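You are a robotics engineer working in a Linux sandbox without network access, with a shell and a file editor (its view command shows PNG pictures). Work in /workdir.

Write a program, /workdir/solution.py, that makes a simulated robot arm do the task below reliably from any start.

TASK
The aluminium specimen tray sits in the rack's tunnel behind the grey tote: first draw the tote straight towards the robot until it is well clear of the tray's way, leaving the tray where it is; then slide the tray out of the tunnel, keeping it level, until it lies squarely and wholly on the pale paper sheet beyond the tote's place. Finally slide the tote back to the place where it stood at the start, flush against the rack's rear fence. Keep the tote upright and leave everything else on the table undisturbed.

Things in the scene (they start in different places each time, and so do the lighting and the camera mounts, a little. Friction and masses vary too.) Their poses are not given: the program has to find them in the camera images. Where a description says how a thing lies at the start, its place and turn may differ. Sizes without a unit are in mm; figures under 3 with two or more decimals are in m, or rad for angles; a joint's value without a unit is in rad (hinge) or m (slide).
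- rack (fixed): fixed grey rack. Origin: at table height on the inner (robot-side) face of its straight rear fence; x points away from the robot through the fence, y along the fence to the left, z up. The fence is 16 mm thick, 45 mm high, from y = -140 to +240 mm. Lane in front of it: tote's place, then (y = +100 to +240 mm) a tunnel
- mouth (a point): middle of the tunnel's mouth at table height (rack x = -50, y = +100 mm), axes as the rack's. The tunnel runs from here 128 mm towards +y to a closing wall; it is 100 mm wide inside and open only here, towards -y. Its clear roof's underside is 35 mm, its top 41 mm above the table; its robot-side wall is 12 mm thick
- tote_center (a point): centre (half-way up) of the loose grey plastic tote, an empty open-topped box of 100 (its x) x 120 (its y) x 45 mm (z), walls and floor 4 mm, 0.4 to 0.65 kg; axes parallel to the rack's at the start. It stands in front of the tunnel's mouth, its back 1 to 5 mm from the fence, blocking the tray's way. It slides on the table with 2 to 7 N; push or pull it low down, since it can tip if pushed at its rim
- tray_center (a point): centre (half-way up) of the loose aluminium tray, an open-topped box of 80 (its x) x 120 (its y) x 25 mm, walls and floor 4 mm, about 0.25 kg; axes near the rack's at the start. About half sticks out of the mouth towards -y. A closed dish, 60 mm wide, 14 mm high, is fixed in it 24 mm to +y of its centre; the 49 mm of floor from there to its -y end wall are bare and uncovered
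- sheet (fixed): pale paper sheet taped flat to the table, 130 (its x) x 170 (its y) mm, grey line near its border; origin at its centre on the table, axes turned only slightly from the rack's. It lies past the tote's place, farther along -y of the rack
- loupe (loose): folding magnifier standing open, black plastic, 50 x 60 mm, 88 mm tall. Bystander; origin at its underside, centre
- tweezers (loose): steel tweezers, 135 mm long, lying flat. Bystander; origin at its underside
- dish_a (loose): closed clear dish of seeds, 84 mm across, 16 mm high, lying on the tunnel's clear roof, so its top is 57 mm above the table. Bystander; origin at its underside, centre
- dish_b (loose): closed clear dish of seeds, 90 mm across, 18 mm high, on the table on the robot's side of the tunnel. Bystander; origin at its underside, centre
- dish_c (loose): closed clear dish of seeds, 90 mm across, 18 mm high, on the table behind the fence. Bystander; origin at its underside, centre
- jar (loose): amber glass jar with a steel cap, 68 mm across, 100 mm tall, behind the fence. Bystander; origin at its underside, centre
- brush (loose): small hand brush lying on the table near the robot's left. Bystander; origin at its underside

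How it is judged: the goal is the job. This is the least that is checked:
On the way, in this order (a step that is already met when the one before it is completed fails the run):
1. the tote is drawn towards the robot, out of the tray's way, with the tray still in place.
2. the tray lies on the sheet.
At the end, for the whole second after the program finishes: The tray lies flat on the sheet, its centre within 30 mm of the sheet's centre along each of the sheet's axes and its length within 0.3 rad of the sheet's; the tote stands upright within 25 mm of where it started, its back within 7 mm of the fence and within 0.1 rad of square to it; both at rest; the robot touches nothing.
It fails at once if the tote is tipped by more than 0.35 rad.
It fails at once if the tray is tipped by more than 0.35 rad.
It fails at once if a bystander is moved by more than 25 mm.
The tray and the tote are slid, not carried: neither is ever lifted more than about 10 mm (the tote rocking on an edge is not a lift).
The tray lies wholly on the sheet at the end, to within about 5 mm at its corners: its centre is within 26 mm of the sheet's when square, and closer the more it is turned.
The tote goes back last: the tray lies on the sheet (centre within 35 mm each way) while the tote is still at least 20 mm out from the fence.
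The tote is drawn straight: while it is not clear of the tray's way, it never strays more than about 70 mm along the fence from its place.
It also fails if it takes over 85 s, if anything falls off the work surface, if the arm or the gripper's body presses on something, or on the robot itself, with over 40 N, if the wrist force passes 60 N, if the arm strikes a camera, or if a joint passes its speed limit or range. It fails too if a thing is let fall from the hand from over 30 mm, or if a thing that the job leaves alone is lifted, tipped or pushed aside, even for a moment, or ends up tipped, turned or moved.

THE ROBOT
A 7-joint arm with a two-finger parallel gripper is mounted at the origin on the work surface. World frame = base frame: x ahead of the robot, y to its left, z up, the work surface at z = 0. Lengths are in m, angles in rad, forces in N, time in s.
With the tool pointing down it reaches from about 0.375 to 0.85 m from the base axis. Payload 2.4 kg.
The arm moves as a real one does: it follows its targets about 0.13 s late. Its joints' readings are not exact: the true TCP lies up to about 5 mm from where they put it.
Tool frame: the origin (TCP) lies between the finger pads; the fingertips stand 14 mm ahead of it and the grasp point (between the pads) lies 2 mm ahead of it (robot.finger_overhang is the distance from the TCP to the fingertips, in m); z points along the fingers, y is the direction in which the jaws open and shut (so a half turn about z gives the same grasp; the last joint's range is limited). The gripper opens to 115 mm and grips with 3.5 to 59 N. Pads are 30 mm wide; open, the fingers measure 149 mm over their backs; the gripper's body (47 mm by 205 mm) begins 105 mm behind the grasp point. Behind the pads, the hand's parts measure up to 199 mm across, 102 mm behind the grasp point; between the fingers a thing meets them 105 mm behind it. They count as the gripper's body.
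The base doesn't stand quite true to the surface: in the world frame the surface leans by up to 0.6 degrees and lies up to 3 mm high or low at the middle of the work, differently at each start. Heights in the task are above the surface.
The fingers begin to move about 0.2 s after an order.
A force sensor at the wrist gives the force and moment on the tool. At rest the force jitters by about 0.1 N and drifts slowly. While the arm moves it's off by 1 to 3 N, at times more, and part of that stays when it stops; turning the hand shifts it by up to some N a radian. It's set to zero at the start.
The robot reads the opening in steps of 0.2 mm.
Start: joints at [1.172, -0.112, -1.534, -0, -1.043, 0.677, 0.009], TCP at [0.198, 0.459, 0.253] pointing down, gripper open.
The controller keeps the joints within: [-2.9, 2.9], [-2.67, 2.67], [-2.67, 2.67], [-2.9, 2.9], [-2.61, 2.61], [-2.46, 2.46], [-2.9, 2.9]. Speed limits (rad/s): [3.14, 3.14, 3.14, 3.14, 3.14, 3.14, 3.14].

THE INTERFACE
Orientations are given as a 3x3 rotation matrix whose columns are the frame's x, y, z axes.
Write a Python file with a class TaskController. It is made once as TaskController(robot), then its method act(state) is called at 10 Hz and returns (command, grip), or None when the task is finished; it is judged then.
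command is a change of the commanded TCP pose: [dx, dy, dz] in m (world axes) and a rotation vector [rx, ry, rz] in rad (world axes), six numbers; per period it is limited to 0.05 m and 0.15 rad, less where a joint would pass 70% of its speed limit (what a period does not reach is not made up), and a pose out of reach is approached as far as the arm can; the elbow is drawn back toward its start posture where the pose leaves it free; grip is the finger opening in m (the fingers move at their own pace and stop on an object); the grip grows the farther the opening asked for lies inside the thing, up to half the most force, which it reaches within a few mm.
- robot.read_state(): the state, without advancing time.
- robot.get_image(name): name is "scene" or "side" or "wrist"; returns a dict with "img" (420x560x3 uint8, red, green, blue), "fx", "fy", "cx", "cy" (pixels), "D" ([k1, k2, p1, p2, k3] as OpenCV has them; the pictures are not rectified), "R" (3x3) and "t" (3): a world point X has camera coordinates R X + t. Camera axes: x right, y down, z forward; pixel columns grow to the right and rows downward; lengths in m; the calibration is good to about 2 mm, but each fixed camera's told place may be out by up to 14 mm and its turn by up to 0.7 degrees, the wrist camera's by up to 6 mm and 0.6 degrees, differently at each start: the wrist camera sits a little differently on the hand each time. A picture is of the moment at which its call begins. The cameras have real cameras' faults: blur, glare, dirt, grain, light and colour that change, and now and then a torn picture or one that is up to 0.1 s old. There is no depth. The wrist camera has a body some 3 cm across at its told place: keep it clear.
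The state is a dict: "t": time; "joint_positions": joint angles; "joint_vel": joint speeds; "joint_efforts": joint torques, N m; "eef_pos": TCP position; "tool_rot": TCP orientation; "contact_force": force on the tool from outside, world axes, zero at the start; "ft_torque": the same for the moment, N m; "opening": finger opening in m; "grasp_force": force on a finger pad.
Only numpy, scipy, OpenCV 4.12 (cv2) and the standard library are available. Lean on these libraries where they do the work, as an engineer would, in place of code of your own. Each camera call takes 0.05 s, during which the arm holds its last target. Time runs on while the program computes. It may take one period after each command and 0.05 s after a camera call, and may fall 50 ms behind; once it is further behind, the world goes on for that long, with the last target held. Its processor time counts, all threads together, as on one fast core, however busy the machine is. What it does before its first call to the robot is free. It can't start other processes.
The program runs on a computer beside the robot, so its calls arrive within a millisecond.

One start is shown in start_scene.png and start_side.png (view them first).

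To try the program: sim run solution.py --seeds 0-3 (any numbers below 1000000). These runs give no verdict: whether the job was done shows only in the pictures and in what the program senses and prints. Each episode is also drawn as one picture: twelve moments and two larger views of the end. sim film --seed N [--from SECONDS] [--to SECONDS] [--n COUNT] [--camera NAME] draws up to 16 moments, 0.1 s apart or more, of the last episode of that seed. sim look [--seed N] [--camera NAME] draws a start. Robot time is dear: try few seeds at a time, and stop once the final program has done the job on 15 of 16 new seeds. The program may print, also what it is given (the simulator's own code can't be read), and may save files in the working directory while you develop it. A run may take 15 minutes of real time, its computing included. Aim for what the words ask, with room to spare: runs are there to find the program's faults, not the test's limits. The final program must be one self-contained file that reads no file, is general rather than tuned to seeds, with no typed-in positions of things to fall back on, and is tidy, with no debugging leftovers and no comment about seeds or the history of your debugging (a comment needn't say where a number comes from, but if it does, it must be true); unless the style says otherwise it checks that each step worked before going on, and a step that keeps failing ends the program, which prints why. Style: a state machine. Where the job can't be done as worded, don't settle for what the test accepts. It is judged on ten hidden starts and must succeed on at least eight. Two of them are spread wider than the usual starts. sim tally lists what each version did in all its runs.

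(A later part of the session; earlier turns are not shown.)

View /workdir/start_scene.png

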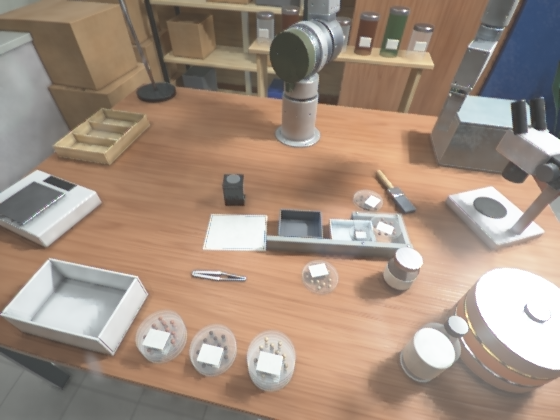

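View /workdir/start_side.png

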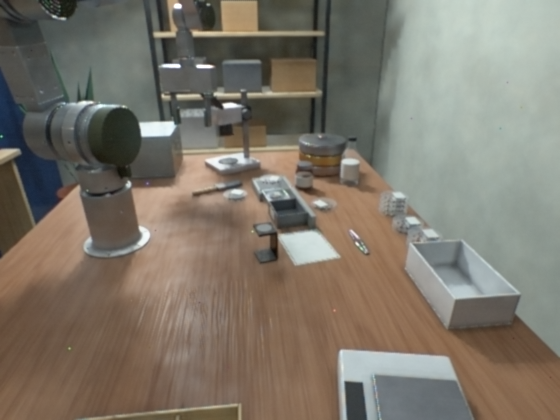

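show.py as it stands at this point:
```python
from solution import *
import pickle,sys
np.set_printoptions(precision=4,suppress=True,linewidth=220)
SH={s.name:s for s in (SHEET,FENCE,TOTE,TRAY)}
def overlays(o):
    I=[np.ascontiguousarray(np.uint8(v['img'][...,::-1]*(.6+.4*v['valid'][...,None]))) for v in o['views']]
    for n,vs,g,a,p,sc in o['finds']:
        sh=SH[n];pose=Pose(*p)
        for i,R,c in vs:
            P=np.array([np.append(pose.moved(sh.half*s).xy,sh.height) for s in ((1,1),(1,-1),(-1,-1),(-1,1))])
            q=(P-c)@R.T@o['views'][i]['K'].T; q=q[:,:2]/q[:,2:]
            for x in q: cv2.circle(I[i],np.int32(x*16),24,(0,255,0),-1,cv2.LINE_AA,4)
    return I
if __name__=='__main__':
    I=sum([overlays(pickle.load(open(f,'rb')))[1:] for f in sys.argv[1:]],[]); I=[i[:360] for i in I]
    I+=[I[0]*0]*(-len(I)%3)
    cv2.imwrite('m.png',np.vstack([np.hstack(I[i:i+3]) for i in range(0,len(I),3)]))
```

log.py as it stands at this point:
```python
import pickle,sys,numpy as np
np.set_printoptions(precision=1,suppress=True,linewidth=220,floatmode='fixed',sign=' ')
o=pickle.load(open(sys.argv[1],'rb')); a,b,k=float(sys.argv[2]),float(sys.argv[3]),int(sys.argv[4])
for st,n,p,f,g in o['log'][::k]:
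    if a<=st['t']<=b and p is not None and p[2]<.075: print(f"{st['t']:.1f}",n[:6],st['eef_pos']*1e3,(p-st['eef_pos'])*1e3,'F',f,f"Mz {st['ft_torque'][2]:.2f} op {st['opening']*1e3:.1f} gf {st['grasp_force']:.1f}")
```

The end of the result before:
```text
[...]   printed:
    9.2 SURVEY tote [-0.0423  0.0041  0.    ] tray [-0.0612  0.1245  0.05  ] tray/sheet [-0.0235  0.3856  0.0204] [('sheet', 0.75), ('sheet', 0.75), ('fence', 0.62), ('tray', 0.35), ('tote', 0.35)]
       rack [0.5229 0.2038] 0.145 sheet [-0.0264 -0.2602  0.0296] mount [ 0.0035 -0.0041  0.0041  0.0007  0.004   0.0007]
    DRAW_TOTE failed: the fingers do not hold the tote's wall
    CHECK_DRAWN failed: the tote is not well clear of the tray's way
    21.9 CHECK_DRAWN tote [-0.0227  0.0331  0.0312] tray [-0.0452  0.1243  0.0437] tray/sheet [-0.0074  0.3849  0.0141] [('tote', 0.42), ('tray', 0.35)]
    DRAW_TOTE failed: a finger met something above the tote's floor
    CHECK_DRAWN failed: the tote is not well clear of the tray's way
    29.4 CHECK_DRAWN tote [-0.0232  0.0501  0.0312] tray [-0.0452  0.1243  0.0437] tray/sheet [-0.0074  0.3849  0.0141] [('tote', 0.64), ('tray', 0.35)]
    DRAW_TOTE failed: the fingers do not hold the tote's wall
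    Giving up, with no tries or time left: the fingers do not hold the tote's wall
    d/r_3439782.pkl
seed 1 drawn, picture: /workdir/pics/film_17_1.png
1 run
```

```bash
cd /workdir; ls; python3 show.py d/r_3439782.pkl; python3 log.py d/r_3439782.pkl 10 19 1
```

View /workdir/m.png

```text
d
dev.py
log.py
m.png
m0.png
m1.png
m2.png
p0.py
p1.py
pics
show.py
solution.py
start_scene.png
start_side.png
t0.py
t1.py
tail.py
vis.py
11.3 DRAW_T [ 488.8  144.4   94.8] [  0.0  -0.0 -23.8] F [-0.8  1.1  0.1] Mz 0.03 op 22.2 gf 0.0
11.4 DRAW_T [ 487.4  143.9   79.1] [ 1.4  0.4 -8.1] F [ 0.6 -0.1 -2.1] Mz 0.02 op 22.0 gf 0.0
11.5 DRAW_T [ 487.0  143.8   71.3] [ 1.8  0.6 -0.3] F [-0.2 -0.1 -1.1] Mz 0.02 op 22.0 gf 0.0
11.6 DRAW_T [ 488.6  144.3   71.0] [ 0.2  0.1  0.0] F [-0.6  0.2  0.1] Mz 0.02 op 22.0 gf 0.0
11.7 DRAW_T [ 489.2  144.4   71.0] [-0.4 -0.1  0.0] F [-0.2  0.1 -0.4] Mz 0.02 op 22.0 gf 0.0
11.8 DRAW_T [ 489.3  144.5   71.1] [-0.5 -0.1 -0.1] F [ 0.2  0.3  0.1] Mz 0.02 op 22.0 gf 0.0
11.9 DRAW_T [ 489.1  144.4   70.9] [-0.3 -0.1  0.1] F [-0.2  0.2  0.2] Mz 0.02 op 22.0 gf 0.0
12.0 DRAW_T [ 489.3  144.5   71.1] [-0.0 -0.0 -0.4] F [ 0.2 -0.3 -0.1] Mz 0.02 op 22.0 gf 0.0
12.1 DRAW_T [ 489.0  144.4   70.9] [ 0.2  0.1 -1.4] F [-0.0  0.1 -0.5] Mz 0.02 op 22.0 gf 0.0
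12.2 DRAW_T [ 489.3  144.5   71.1] [-0.0 -0.0 -3.3] F [-0.2  0.1  0.2] Mz 0.02 op 22.0 gf 0.0
12.3 DRAW_T [ 489.5  144.5   70.6] [-0.3 -0.1 -5.1] F [-0.0  0.0  0.2] Mz 0.02 op 22.0 gf 0.0
12.4 DRAW_T [ 489.5  144.5   69.0] [-0.3 -0.1 -6.2] F [-0.0 -0.3  0.5] Mz 0.02 op 22.0 gf 0.0
12.5 DRAW_T [ 489.1  144.4   66.4] [ 0.0  0.0 -6.7] F [-0.5  0.1  0.6] Mz 0.02 op 22.0 gf 0.0
12.6 DRAW_T [ 488.9  144.4   63.4] [ 0.2  0.1 -7.1] F [-0.2  0.2  0.3] Mz 0.01 op 22.0 gf 0.0
12.7 DRAW_T [ 488.9  144.3   60.2] [ 0.2  0.1 -7.5] F [-0.4 -0.1  0.8] Mz 0.03 op 22.0 gf 0.0
12.8 DRAW_T [ 489.6  144.1   57.6] [-0.6  0.3 -8.5] F [ 0.3 -1.6  2.0] Mz 0.03 op 22.0 gf 0.8
12.9 DRAW_T [ 489.1  143.9   53.4] [-0.1  0.5 -8.0] F [ 1.1 -1.8  2.1] Mz 0.04 op 22.0 gf 1.0
13.0 DRAW_T [ 488.9  144.1   49.7] [ 0.1  0.4 -7.8] F [ 0.3 -2.3  2.2] Mz 0.04 op 22.0 gf 0.9
13.1 DRAW_T [ 488.6  144.3   45.9] [ 0.3  0.1 -7.4] F [ 0.0 -1.2  1.8] Mz 0.04 op 22.0 gf 0.9
13.2 DRAW_T [ 488.5  144.2   42.3] [ 0.4  0.2 -7.0] F [ 0.1 -2.0  2.4] Mz 0.04 op 22.0 gf 1.1
13.3 DRAW_T [ 488.5  144.4   38.9] [ 0.3  0.0 -6.3] F [ 0.5 -1.2  1.8] Mz 0.05 op 22.0 gf 0.9
13.4 DRAW_T [ 488.5  144.5   35.8] [ 0.4 -0.1 -5.5] F [ 0.2 -1.9  1.6] Mz 0.05 op 22.0 gf 0.9
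13.5 DRAW_T [ 488.4  144.5   33.0] [ 0.4 -0.1 -4.5] F [-0.0 -1.6  1.6] Mz 0.05 op 22.0 gf 0.9
13.6 DRAW_T [ 488.4  144.4   30.6] [ 0.4 -0.0 -3.3] F [ 0.1 -2.0  1.5] Mz 0.05 op 22.0 gf 0.9
13.7 DRAW_T [ 488.4  144.3   28.7] [ 0.5  0.0 -1.7] F [ 0.1 -1.6  1.0] Mz 0.04 op 22.0 gf 0.8
13.8 DRAW_T [ 488.3  144.3   27.6] [ 0.5  0.1 -1.2] F [ 0.2 -1.7  1.3] Mz 0.04 op 22.0 gf 0.8
13.9 DRAW_T [ 488.4  144.3   27.1] [ 0.4  0.0 -1.3] F [ 0.1 -1.6  1.5] Mz 0.04 op 22.0 gf 0.8
14.0 DRAW_T [ 488.4  144.3   26.6] [ 0.4  0.1 -1.4] F [ 0.0 -1.7  1.6] Mz 0.04 op 22.0 gf 0.9
14.1 DRAW_T [ 488.5  144.3   26.0] [ 0.3  0.1 -1.4] F [-0.1 -1.6  1.8] Mz 0.05 op 22.0 gf 0.9
14.2 DRAW_T [ 488.5  144.3   25.4] [ 0.3  0.1 -1.4] F [ 0.2 -1.8  2.0] Mz 0.05 op 22.0 gf 0.9
14.3 DRAW_T [ 488.6  144.3   24.8] [ 0.2  0.1 -1.4] F [ 0.1 -1.9  1.9] Mz 0.05 op 22.0 gf 1.0
14.4 DRAW_T [ 488.6  144.3   24.2] [ 0.2  0.1 -1.4] F [ 0.1 -1.9  2.0] Mz 0.05 op 22.0 gf 1.0
14.5 DRAW_T [ 488.6  144.3   23.5] [ 0.2  0.1 -1.3] F [ 0.0 -1.8  1.7] Mz 0.04 op 22.0 gf 1.0
14.6 DRAW_T [ 488.6  144.3   22.9] [ 0.2  0.1 -1.3] F [ 0.3 -1.9  1.9] Mz 0.05 op 22.0 gf 1.1
14.7 DRAW_T [ 488.6  144.4   22.3] [ 0.2 -0.0 -1.3] F [ 0.5 -1.7  1.6] Mz 0.04 op 22.0 gf 0.9
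14.8 DRAW_T [ 488.5  144.3   21.6] [ 0.3  0.0 -1.2] F [ 0.4 -1.6  1.5] Mz 0.04 op 22.0 gf 0.9
14.9 DRAW_T [ 488.5  144.3   21.0] [ 0.3  0.0 -1.2] F [ 0.3 -1.7  1.6] Mz 0.04 op 22.0 gf 0.9
15.0 DRAW_T [ 488.4  144.3   20.5] [ 0.4  0.1 -1.3] F [ 0.3 -1.9  1.8] Mz 0.04 op 22.0 gf 0.9
15.1 DRAW_T [ 488.5  144.3   19.9] [ 0.3  0.1 -1.3] F [ 0.1 -2.0  1.8] Mz 0.04 op 22.0 gf 0.9
15.2 DRAW_T [ 488.4  144.3   19.3] [ 0.4  0.1 -1.3] F [ 0.1 -2.0  1.5] Mz 0.05 op 22.0 gf 0.9
15.3 DRAW_T [ 488.4  144.3   18.8] [ 0.4  0.1 -1.4] F [-0.5 -1.7  2.3] Mz 0.06 op 22.0 gf 1.6
15.4 DRAW_T [ 488.5  144.3   18.8] [ 0.3  0.1 -0.3] F [-0.9 -2.0  7.0] Mz 0.07 op 22.0 gf 3.5
15.5 DRAW_T [ 488.5  144.3   18.8] [ 0.3  0.1  1.9] F [-1.4 -2.3  9.4] Mz 0.07 op 22.0 gf 4.8
15.6 DRAW_T [ 488.4  144.3   18.8] [ 0.4  0.1  3.0] F [-1.4 -2.3  9.3] Mz 0.07 op 22.0 gf 4.7
15.7 DRAW_T [ 488.5  144.3   18.8] [ 0.3  0.1  3.0] F [-1.4 -2.4  9.3] Mz 0.07 op 22.0 gf 4.7
15.8 DRAW_T [ 488.5  144.3   18.8] [ 0.4  0.1  3.0] F [-1.4 -2.3  9.3] Mz 0.07 op 22.0 gf 4.7
15.9 DRAW_T [ 488.5  144.3   18.8] [ 0.3  0.1  3.0] F [-1.4 -2.4  9.4] Mz 0.08 op 22.0 gf 4.7
16.0 DRAW_T [ 488.5  144.3   18.8] [ 0.3  0.1  3.0] F [-1.5 -2.4  9.3] Mz 0.08 op 22.0 gf 4.7
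16.1 DRAW_T [ 488.4  144.3   18.8] [ 0.4  0.1  3.0] F [-1.4 -2.4  9.4] Mz 0.08 op 22.0 gf 4.7
16.2 DRAW_T [ 488.5  144.3   18.8] [ 0.0  0.0  0.0] F [-0.1  0.0 -0.0] Mz 0.08 op 22.0 gf 4.7
16.3 DRAW_T [ 488.5  144.3   18.8] [ 0.0  0.0 -0.0] F [-0.0  0.1 -0.0] Mz 0.08 op 22.0 gf 4.7
16.4 DRAW_T [ 488.5  144.3   18.8] [ 0.0  0.0 -0.0] F [ 0.1 -0.0 -0.0] Mz 0.07 op 22.0 gf 4.7
16.5 DRAW_T [ 488.5  146.1   18.8] [-0.0 -1.8  0.0] F [ 0.4  4.2 -2.1] Mz 0.03 op 14.4 gf 3.7
16.6 DRAW_T [ 488.9  145.9   18.7] [-0.4 -1.6  0.0] F [ 1.2  3.8 -2.9] Mz 0.02 op 3.4 gf 3.3
16.7 DRAW_T [ 488.9  145.6   18.8] [-0.4 -1.3  0.0] F [ 1.0  3.2 -2.4] Mz 0.02 op 0.5 gf 3.5
16.8 DRAW_T [ 488.9  145.6   18.7] [-0.4 -1.3  0.0] F [ 1.1  3.1 -2.4] Mz 0.02 op 0.5 gf 3.5
16.9 DRAW_T [ 488.9  145.6   18.8] [-0.4 -1.3  0.0] F [ 1.3  3.0 -2.5] Mz 0.02 op 0.5 gf 3.5
17.0 DRAW_T [ 488.9  145.6   18.7] [-0.4 -1.3  0.1] F [ 1.2  2.9 -2.4] Mz 0.02 op 0.5 gf 3.4
17.1 DRAW_T [ 488.9  145.6   18.8] [-0.4 -1.3  0.0] F [ 1.3  2.9 -2.5] Mz 0.02 op 0.5 gf 3.4
17.2 DRAW_T [ 488.9  145.6   18.8] [-0.4 -1.3  0.0] F [ 1.3  2.7 -2.6] Mz 0.01 op 0.5 gf 3.4
17.3 DRAW_T [ 488.9  145.6   18.7] [-0.4 -1.3  0.1] F [ 1.2  2.8 -2.6] Mz 0.02 op 0.5 gf 3.4
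17.4 DRAW_T [ 488.9  145.6   18.7] [-0.4 -1.3  0.0] F [ 1.3  2.7 -2.6] Mz 0.01 op 0.5 gf 3.4
17.5 DRAW_T [ 489.0  144.2   18.8] [-0.6  0.1  0.0] F [ 2.2 -2.4 -2.0] Mz 0.00 op 8.1 gf 3.8
17.6 DRAW_T [ 488.8  145.1   18.8] [-0.3 -0.7  0.0] F [ 1.5  0.3 -1.9] Mz 0.01 op 18.9 gf 3.7
17.7 DRAW_T [ 488.9  144.7   18.8] [-0.4 -0.4  0.0] F [ 1.9 -0.5 -2.0] Mz -0.00 op 21.5 gf 3.8
17.8 DRAW_T [ 488.9  145.0   18.8] [-0.4 -0.6  2.2] F [ 1.5  0.4 -1.9] Mz 0.00 op 21.9 gf 3.8
17.9 DRAW_T [ 488.9  144.9   18.8] [-0.4 -0.6  8.3] F [ 1.6  0.2 -2.0] Mz 0.00 op 22.0 gf 3.7
18.0 DRAW_T [ 488.2  145.3   18.9] [ 0.2 -1.0 17.3] F [ 2.2  3.5 -9.7] Mz 0.01 op 22.0 gf 0.0
18.1 DRAW_T [ 483.7  143.8   22.8] [  4.8   0.5  24.8] F [  0.9   1.6 -10.5] Mz 0.02 op 22.0 gf 0.0
18.2 DRAW_T [ 486.5  145.0   34.3] [ 2.0 -0.7 26.3] F [ 2.1  3.0 -9.3] Mz 0.02 op 22.0 gf 0.0
18.3 DRAW_T [ 488.2  145.3   47.8] [ 0.3 -1.0 26.6] F [ 1.8  2.9 -9.6] Mz 0.02 op 22.0 gf 0.0
```

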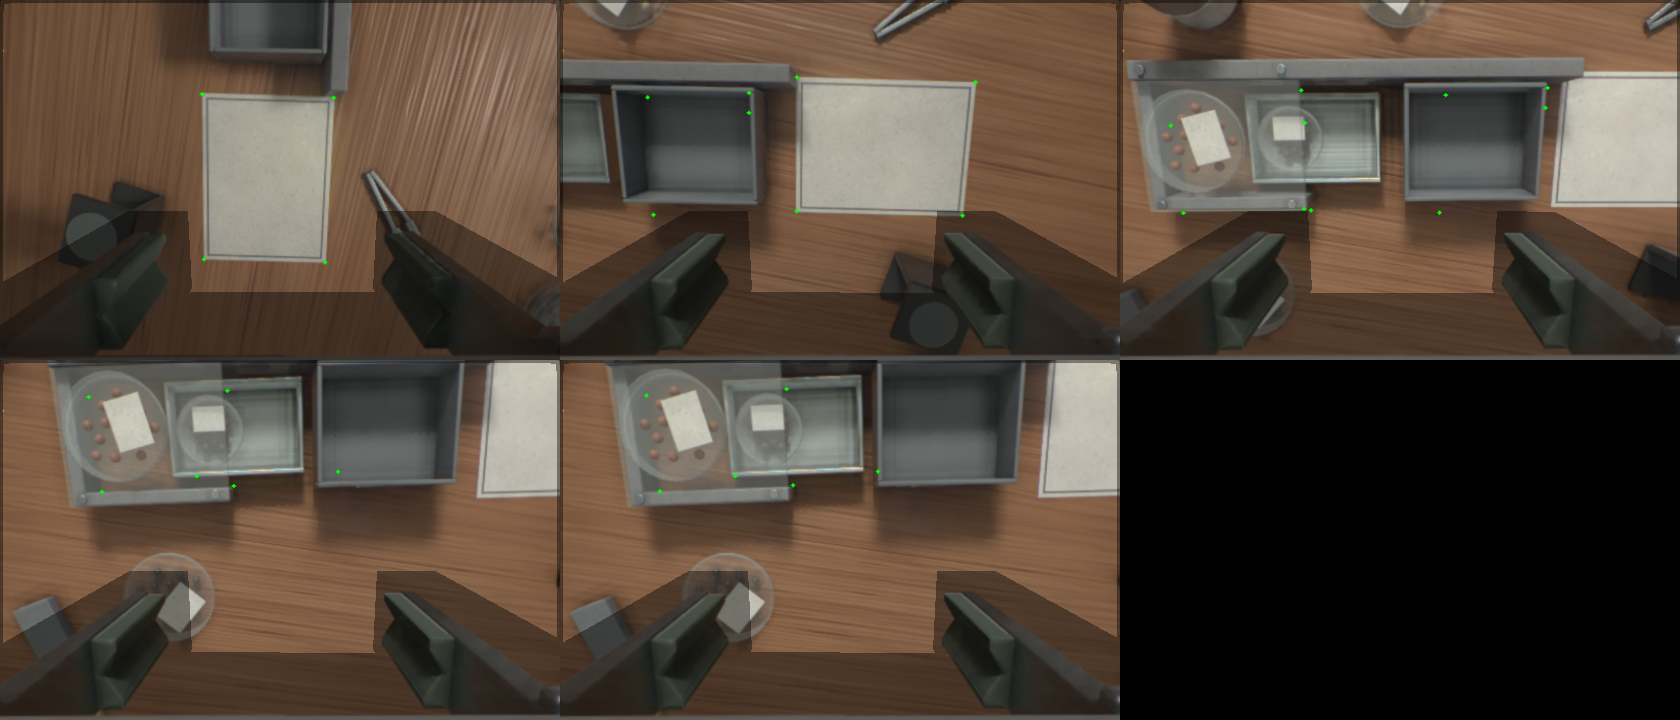

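```bash
cd /workdir; cat solution.py > p2.py; cat >> p2.py <<'E'
np.set_printoptions(precision=1,suppress=True,linewidth=220,floatmode='fixed',sign=' ')
_B=TaskController
class TaskController(_B):
    on=False
    def run(s):
        a=s.arm
        yield from a.settle()
        r=find_sheet_roughly(s.view('scene')); a.grip=.022
        yield from a.move(r,.13); yield from a.move(r,.03,.08); yield from a.settle(); s.on=True
        print('up3'); yield from a.move(r,.033); yield from a.wait(1.2)
        print('down'); yield from a.move(r,.021,.02)
        while a.force[2]<3: yield a.step((0,0,-.0006))
        print('hold'); yield from a.wait(1.0)
        print('back')
        for i in range(10): yield a.step((0,0,.0008))
        yield from a.wait(1.2)
        print('x'); yield from a.move(r.moved((.003,0)),a.position[2]); yield from a.wait(.7)
        yield from a.move(r,a.position[2]); yield from a.wait(.7)
    def act(s,st):
        r=super().act(st)
        if s.on: print(f"{st['t']:.1f}",st['eef_pos'][::2]*1e3,s.arm.position[::2]*1e3,s.arm.force[::2],st['joint_efforts'][[1,2,4]])
        return r
E
sim run p2.py --seeds 1
```

```text
seed 1: ran (16.01 s, 0.06 s of it while the program computed)
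  peaks (forces smoothed over 0.04 s; joint_speed as a share of its limit): {'wrist_N': 9.72, 'joint_speed': 0.25}
  printed:
    up3
    5.8 [ 543.0   39.2] [ 542.3   37.6] [-0.0  0.1] [-27.3  28.2   3.4]
    5.9 [ 543.0   39.0] [ 541.0   34.6] [-0.2  0.2] [-23.8  32.0   3.3]
    6.0 [ 541.6   36.4] [ 540.3   33.0] [-0.1  0.7] [-22.3  44.1   3.6]
    6.1 [ 538.7   31.8] [ 540.3   33.0] [-0.1 -0.6] [-32.5  48.8   4.0]
    6.2 [ 538.1   30.4] [ 540.3   33.0] [ 0.0 -0.1] [-35.9  46.8   3.8]
    6.3 [ 539.5   31.4] [ 540.3   33.0] [ 0.2 -0.1] [-31.7  45.9   3.6]
    6.4 [ 540.0   32.0] [ 540.3   33.0] [ 0.2  0.2] [-33.7  45.9   3.5]
    6.5 [ 539.9   32.2] [ 540.3   33.0] [ 0.2 -0.1] [-34.8  46.6   3.4]
    6.6 [ 540.0   32.3] [ 540.3   33.0] [ 0.2 -0.1] [-35.7  46.4   3.3]
    6.7 [ 540.1   32.4] [ 540.3   33.0] [ 0.0  0.1] [-36.5  46.5   3.1]
    6.8 [ 540.1   32.4] [ 540.3   33.0] [ 0.2 -0.1] [-37.3  46.5   2.9]
    6.9 [ 540.2   32.5] [ 540.3   33.0] [ 0.1 -0.0] [-38.0  46.5   2.7]
    7.0 [ 540.2   32.5] [ 540.3   33.0] [ 0.2 -0.1] [-38.8  46.5   2.5]
    7.1 [ 540.2   32.5] [ 540.3   33.0] [ 0.2  0.0] [-39.5  46.5   2.3]
    7.2 [ 540.2   32.6] [ 540.3   33.0] [ 0.2 -0.1] [-40.1  46.5   2.1]
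    down
    7.3 [ 540.2   32.6] [ 540.3   32.6] [ 0.2  0.1] [-40.8  46.5   1.8]
    7.4 [ 540.3   32.6] [ 540.3   31.5] [ 0.2  0.0] [-40.0  46.1   1.6]
    7.5 [ 540.2   32.6] [ 540.3   29.9] [ 0.1  0.0] [-35.0  44.5   1.9]
    7.6 [ 540.3   32.6] [ 540.3   28.0] [ 0.1  0.0] [-27.4  41.1   2.7]
    7.7 [ 540.0   31.8] [ 540.3   26.0] [ 0.3  0.2] [-27.9  35.7   3.8]
    7.8 [ 540.6   30.1] [ 540.3   24.1] [-0.1  0.4] [-30.1  28.7   3.8]
    7.9 [ 542.2   28.5] [ 540.3   22.5] [ 0.4  0.6] [-29.0  26.6   3.4]
    8.0 [ 540.8   25.4] [ 540.3   21.4] [-0.3  0.3] [-30.6  28.5   3.8]
    8.1 [ 540.2   23.0] [ 540.3   21.0] [ 0.1  0.0] [-31.2  28.6   3.7]
    8.2 [ 540.2   21.6] [ 540.3   20.4] [ 0.2 -0.3] [-31.1  28.3   3.7]
    8.3 [ 540.1   21.0] [ 540.3   19.8] [-0.0  0.2] [-30.3  28.1   3.7]
    8.4 [ 540.2   20.4] [ 540.3   19.2] [ 0.3  0.3] [-30.0  27.9   3.7]
    8.5 [ 540.1   19.8] [ 540.3   18.6] [ 0.2  0.1] [-30.2  28.0   3.7]
    8.6 [ 540.1   19.1] [ 540.3   18.0] [ 0.1  0.0] [-30.3  28.0   3.7]
    8.7 [ 540.1   18.5] [ 540.3   17.4] [ 0.1  0.0] [-30.3  27.9   3.7]
    8.8 [ 540.0   17.8] [ 540.3   16.8] [ 0.3  0.1] [-30.3  27.9   3.7]
    8.9 [ 540.0   17.2] [ 540.3   16.2] [-0.1 -0.1] [-30.3  27.9   3.7]
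    9.0 [ 540.1   16.6] [ 540.3   15.6] [-0.0 -0.1] [-30.4  27.9   3.7]
    9.1 [ 540.0   16.0] [ 540.3   15.0] [ 0.2  0.1] [-30.4  27.9   3.7]
    9.2 [ 540.1   15.4] [ 540.3   14.4] [ 0.2  0.3] [-30.4  27.8   3.7]
    9.3 [ 540.0   14.8] [ 540.3   13.8] [ 0.2  0.0] [-30.4  27.8   3.7]
    9.4 [ 540.2   14.5] [ 540.3   13.2] [ 0.1  0.5] [-29.4  26.9   3.8]
    hold
    9.5 [ 540.2   14.5] [ 540.3   13.2] [-1.3  7.7] [-27.5  25.7   4.0]
    9.6 [ 540.2   14.5] [ 540.3   13.2] [-1.9  9.7] [-26.7  24.9   4.1]
    9.7 [ 540.2   14.4] [ 540.3   13.2] [-1.9  9.9] [-26.1  24.9   4.1]
    9.8 [ 540.2   14.4] [ 540.3   13.2] [-1.9  9.9] [-26.1  24.9   4.1]
    9.9 [ 540.2   14.4] [ 540.3   13.2] [-2.0  9.9] [-26.1  25.0   4.1]
    10.0 [ 540.2   14.5] [ 540.3   13.2] [-2.0  9.9] [-26.1  25.0   4.1]
    10.1 [ 540.2   14.4] [ 540.3   13.2] [-2.1 10.0] [-26.1  25.0   4.1]
    10.2 [ 540.2   14.4] [ 540.3   13.2] [-2.0 10.0] [-26.0  25.1   4.0]
    10.3 [ 540.2   14.5] [ 540.3   13.2] [-2.0  9.9] [-26.0  25.1   4.0]
    10.4 [ 540.2   14.4] [ 540.3   13.2] [-2.0 10.0] [-26.0  25.1   4.0]
    back
    10.5 [ 540.2   14.4] [ 540.3   14.0] [-1.9  9.9] [-26.0  25.1   4.0]
    10.6 [ 540.2   14.5] [ 540.3   14.8] [-2.0  9.9] [-28.9  25.9   3.8]
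    10.7 [ 540.2   14.4] [ 540.3   15.6] [-1.9  9.9] [-34.3  27.3   3.2]
    10.8 [ 540.2   14.4] [ 540.3   16.4] [-2.0  9.9] [-39.6  28.8   2.6]
    10.9 [ 540.2   14.4] [ 540.3   17.2] [-1.9  9.9] [-44.8  30.3   2.0]
    11.0 [ 540.2   14.5] [ 540.3   18.0] [-2.0  9.9] [-50.0  31.8   1.4]
    11.1 [ 540.2   14.4] [ 540.3   18.8] [-1.9 10.0] [-55.1  33.3   0.8]
    11.2 [ 540.2   14.4] [ 540.3   19.6] [-1.9 10.0] [-59.6  34.8   0.1]
    11.3 [ 540.2   14.4] [ 540.3   20.4] [-1.0  6.2] [-59.4  36.4   0.0]
    11.4 [ 540.2   14.5] [ 540.3   21.2] [ 0.6  1.2] [-63.4  39.6  -0.4]
    11.5 [ 538.1   15.2] [ 540.3   21.2] [-0.1 -0.4] [-64.0  45.6   0.1]
    11.6 [ 538.1   17.1] [ 540.3   21.2] [-0.3 -0.2] [-61.3  46.5  -0.1]
    11.7 [ 539.4   19.1] [ 540.3   21.2] [ 0.3 -0.1] [-60.9  45.5  -0.2]
    11.8 [ 539.7   20.0] [ 540.3   21.2] [ 0.1 -0.2] [-61.6  45.9  -0.2]
    11.9 [ 539.8   20.3] [ 540.3   21.2] [ 0.1  0.0] [-62.0  46.1  -0.1]
    12.0 [ 539.9   20.6] [ 540.3   21.2] [ 0.4 -0.1] [-62.0  46.1  -0.2]
    12.1 [ 540.0   20.7] [ 540.3   21.2] [ 0.2 -0.2] [-62.1  46.1  -0.1]
    12.2 [ 540.0   20.8] [ 540.3   21.2] [ 0.2 -0.1] [-62.1  46.2  -0.1]
    12.3 [ 540.0   20.9] [ 540.3   21.2] [ 0.2 -0.1] [-62.1  46.2  -0.1]
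    12.4 [ 540.0   20.9] [ 540.3   21.2] [ 0.1  0.0] [-62.1  46.2  -0.1]
    12.5 [ 540.0   20.9] [ 540.3   21.2] [ 0.2 -0.0] [-62.1  46.2  -0.1]
    12.6 [ 540.1   20.9] [ 540.3   21.2] [ 0.2  0.0] [-62.1  46.2  -0.1]
    x
    12.7 [ 540.0   20.9] [ 541.1   21.2] [ 0.2  0.1] [-62.1  46.2  -0.1]
    12.8 [ 540.0   21.0] [ 542.5   21.2] [ 0.1 -0.1] [-56.6  47.0   0.1]
    12.9 [ 540.8   21.8] [ 543.3   21.2] [ 0.4 -0.2] [-40.1  47.4   0.8]
    13.0 [ 542.6   23.5] [ 543.3   21.2] [ 0.1  0.6] [-27.0  45.8   1.9]
    13.1 [ 543.4   23.5] [ 543.3   21.2] [ 0.4  0.4] [-30.1  44.7   2.9]
    13.2 [ 542.3   22.1] [ 543.3   21.2] [ 0.1  0.2] [-31.9  45.9   3.7]
    13.3 [ 542.4   21.5] [ 543.3   21.2] [ 0.5  0.0] [-31.0  45.9   3.7]
    13.4 [ 542.5   21.2] [ 543.3   21.2] [ 0.2 -0.0] [-30.9  45.9   3.7]
    13.5 [ 542.6   21.1] [ 543.3   21.2] [ 0.2  0.2] [-30.8  45.9   3.7]
    13.6 [ 542.7   21.0] [ 543.3   21.2] [ 0.3  0.0] [-30.8  45.9   3.7]
    13.7 [ 542.8   20.9] [ 542.5   21.2] [ 0.2 -0.0] [-30.7  46.0   3.7]
    13.8 [ 542.8   20.9] [ 541.1   21.2] [ 0.3 -0.1] [-35.9  43.2   3.5]
    13.9 [ 542.8   20.9] [ 540.3   21.2] [ 0.3 -0.0] [-52.4  34.0   2.9]
    14.0 [ 542.8   20.9] [ 540.3   21.2] [ 0.7 -0.0] [-65.7  26.5   1.8]
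    14.1 [ 541.4   20.7] [ 540.3   21.2] [ 0.2  0.0] [-61.8  28.6   0.8]
    14.2 [ 540.9   20.7] [ 540.3   21.2] [ 0.1  0.2] [-61.7  28.4   0.0]
    14.3 [ 541.1   21.0] [ 540.3   21.2] [ 0.4  0.1] [-61.8  27.9  -0.2]
    14.4 [ 540.6   21.0] [ 540.3   21.2] [ 0.1 -0.0] [-62.0  28.1  -0.1]
    14.5 [ 540.4   21.0] [ 540.3   21.2] [ 0.2 -0.1] [-62.0  28.1  -0.1]
    14.6 [ 540.3   21.0] [ 540.3   21.2] [ 0.2  0.0] [-62.1  28.0  -0.1]
    14.7 [ 540.2   21.0] [ 540.3   21.2] [ 0.2 -0.1] [-62.1  28.0  -0.1]
seed 1 drawn, picture: /workdir/pics/film_18_1.png
1 run
```

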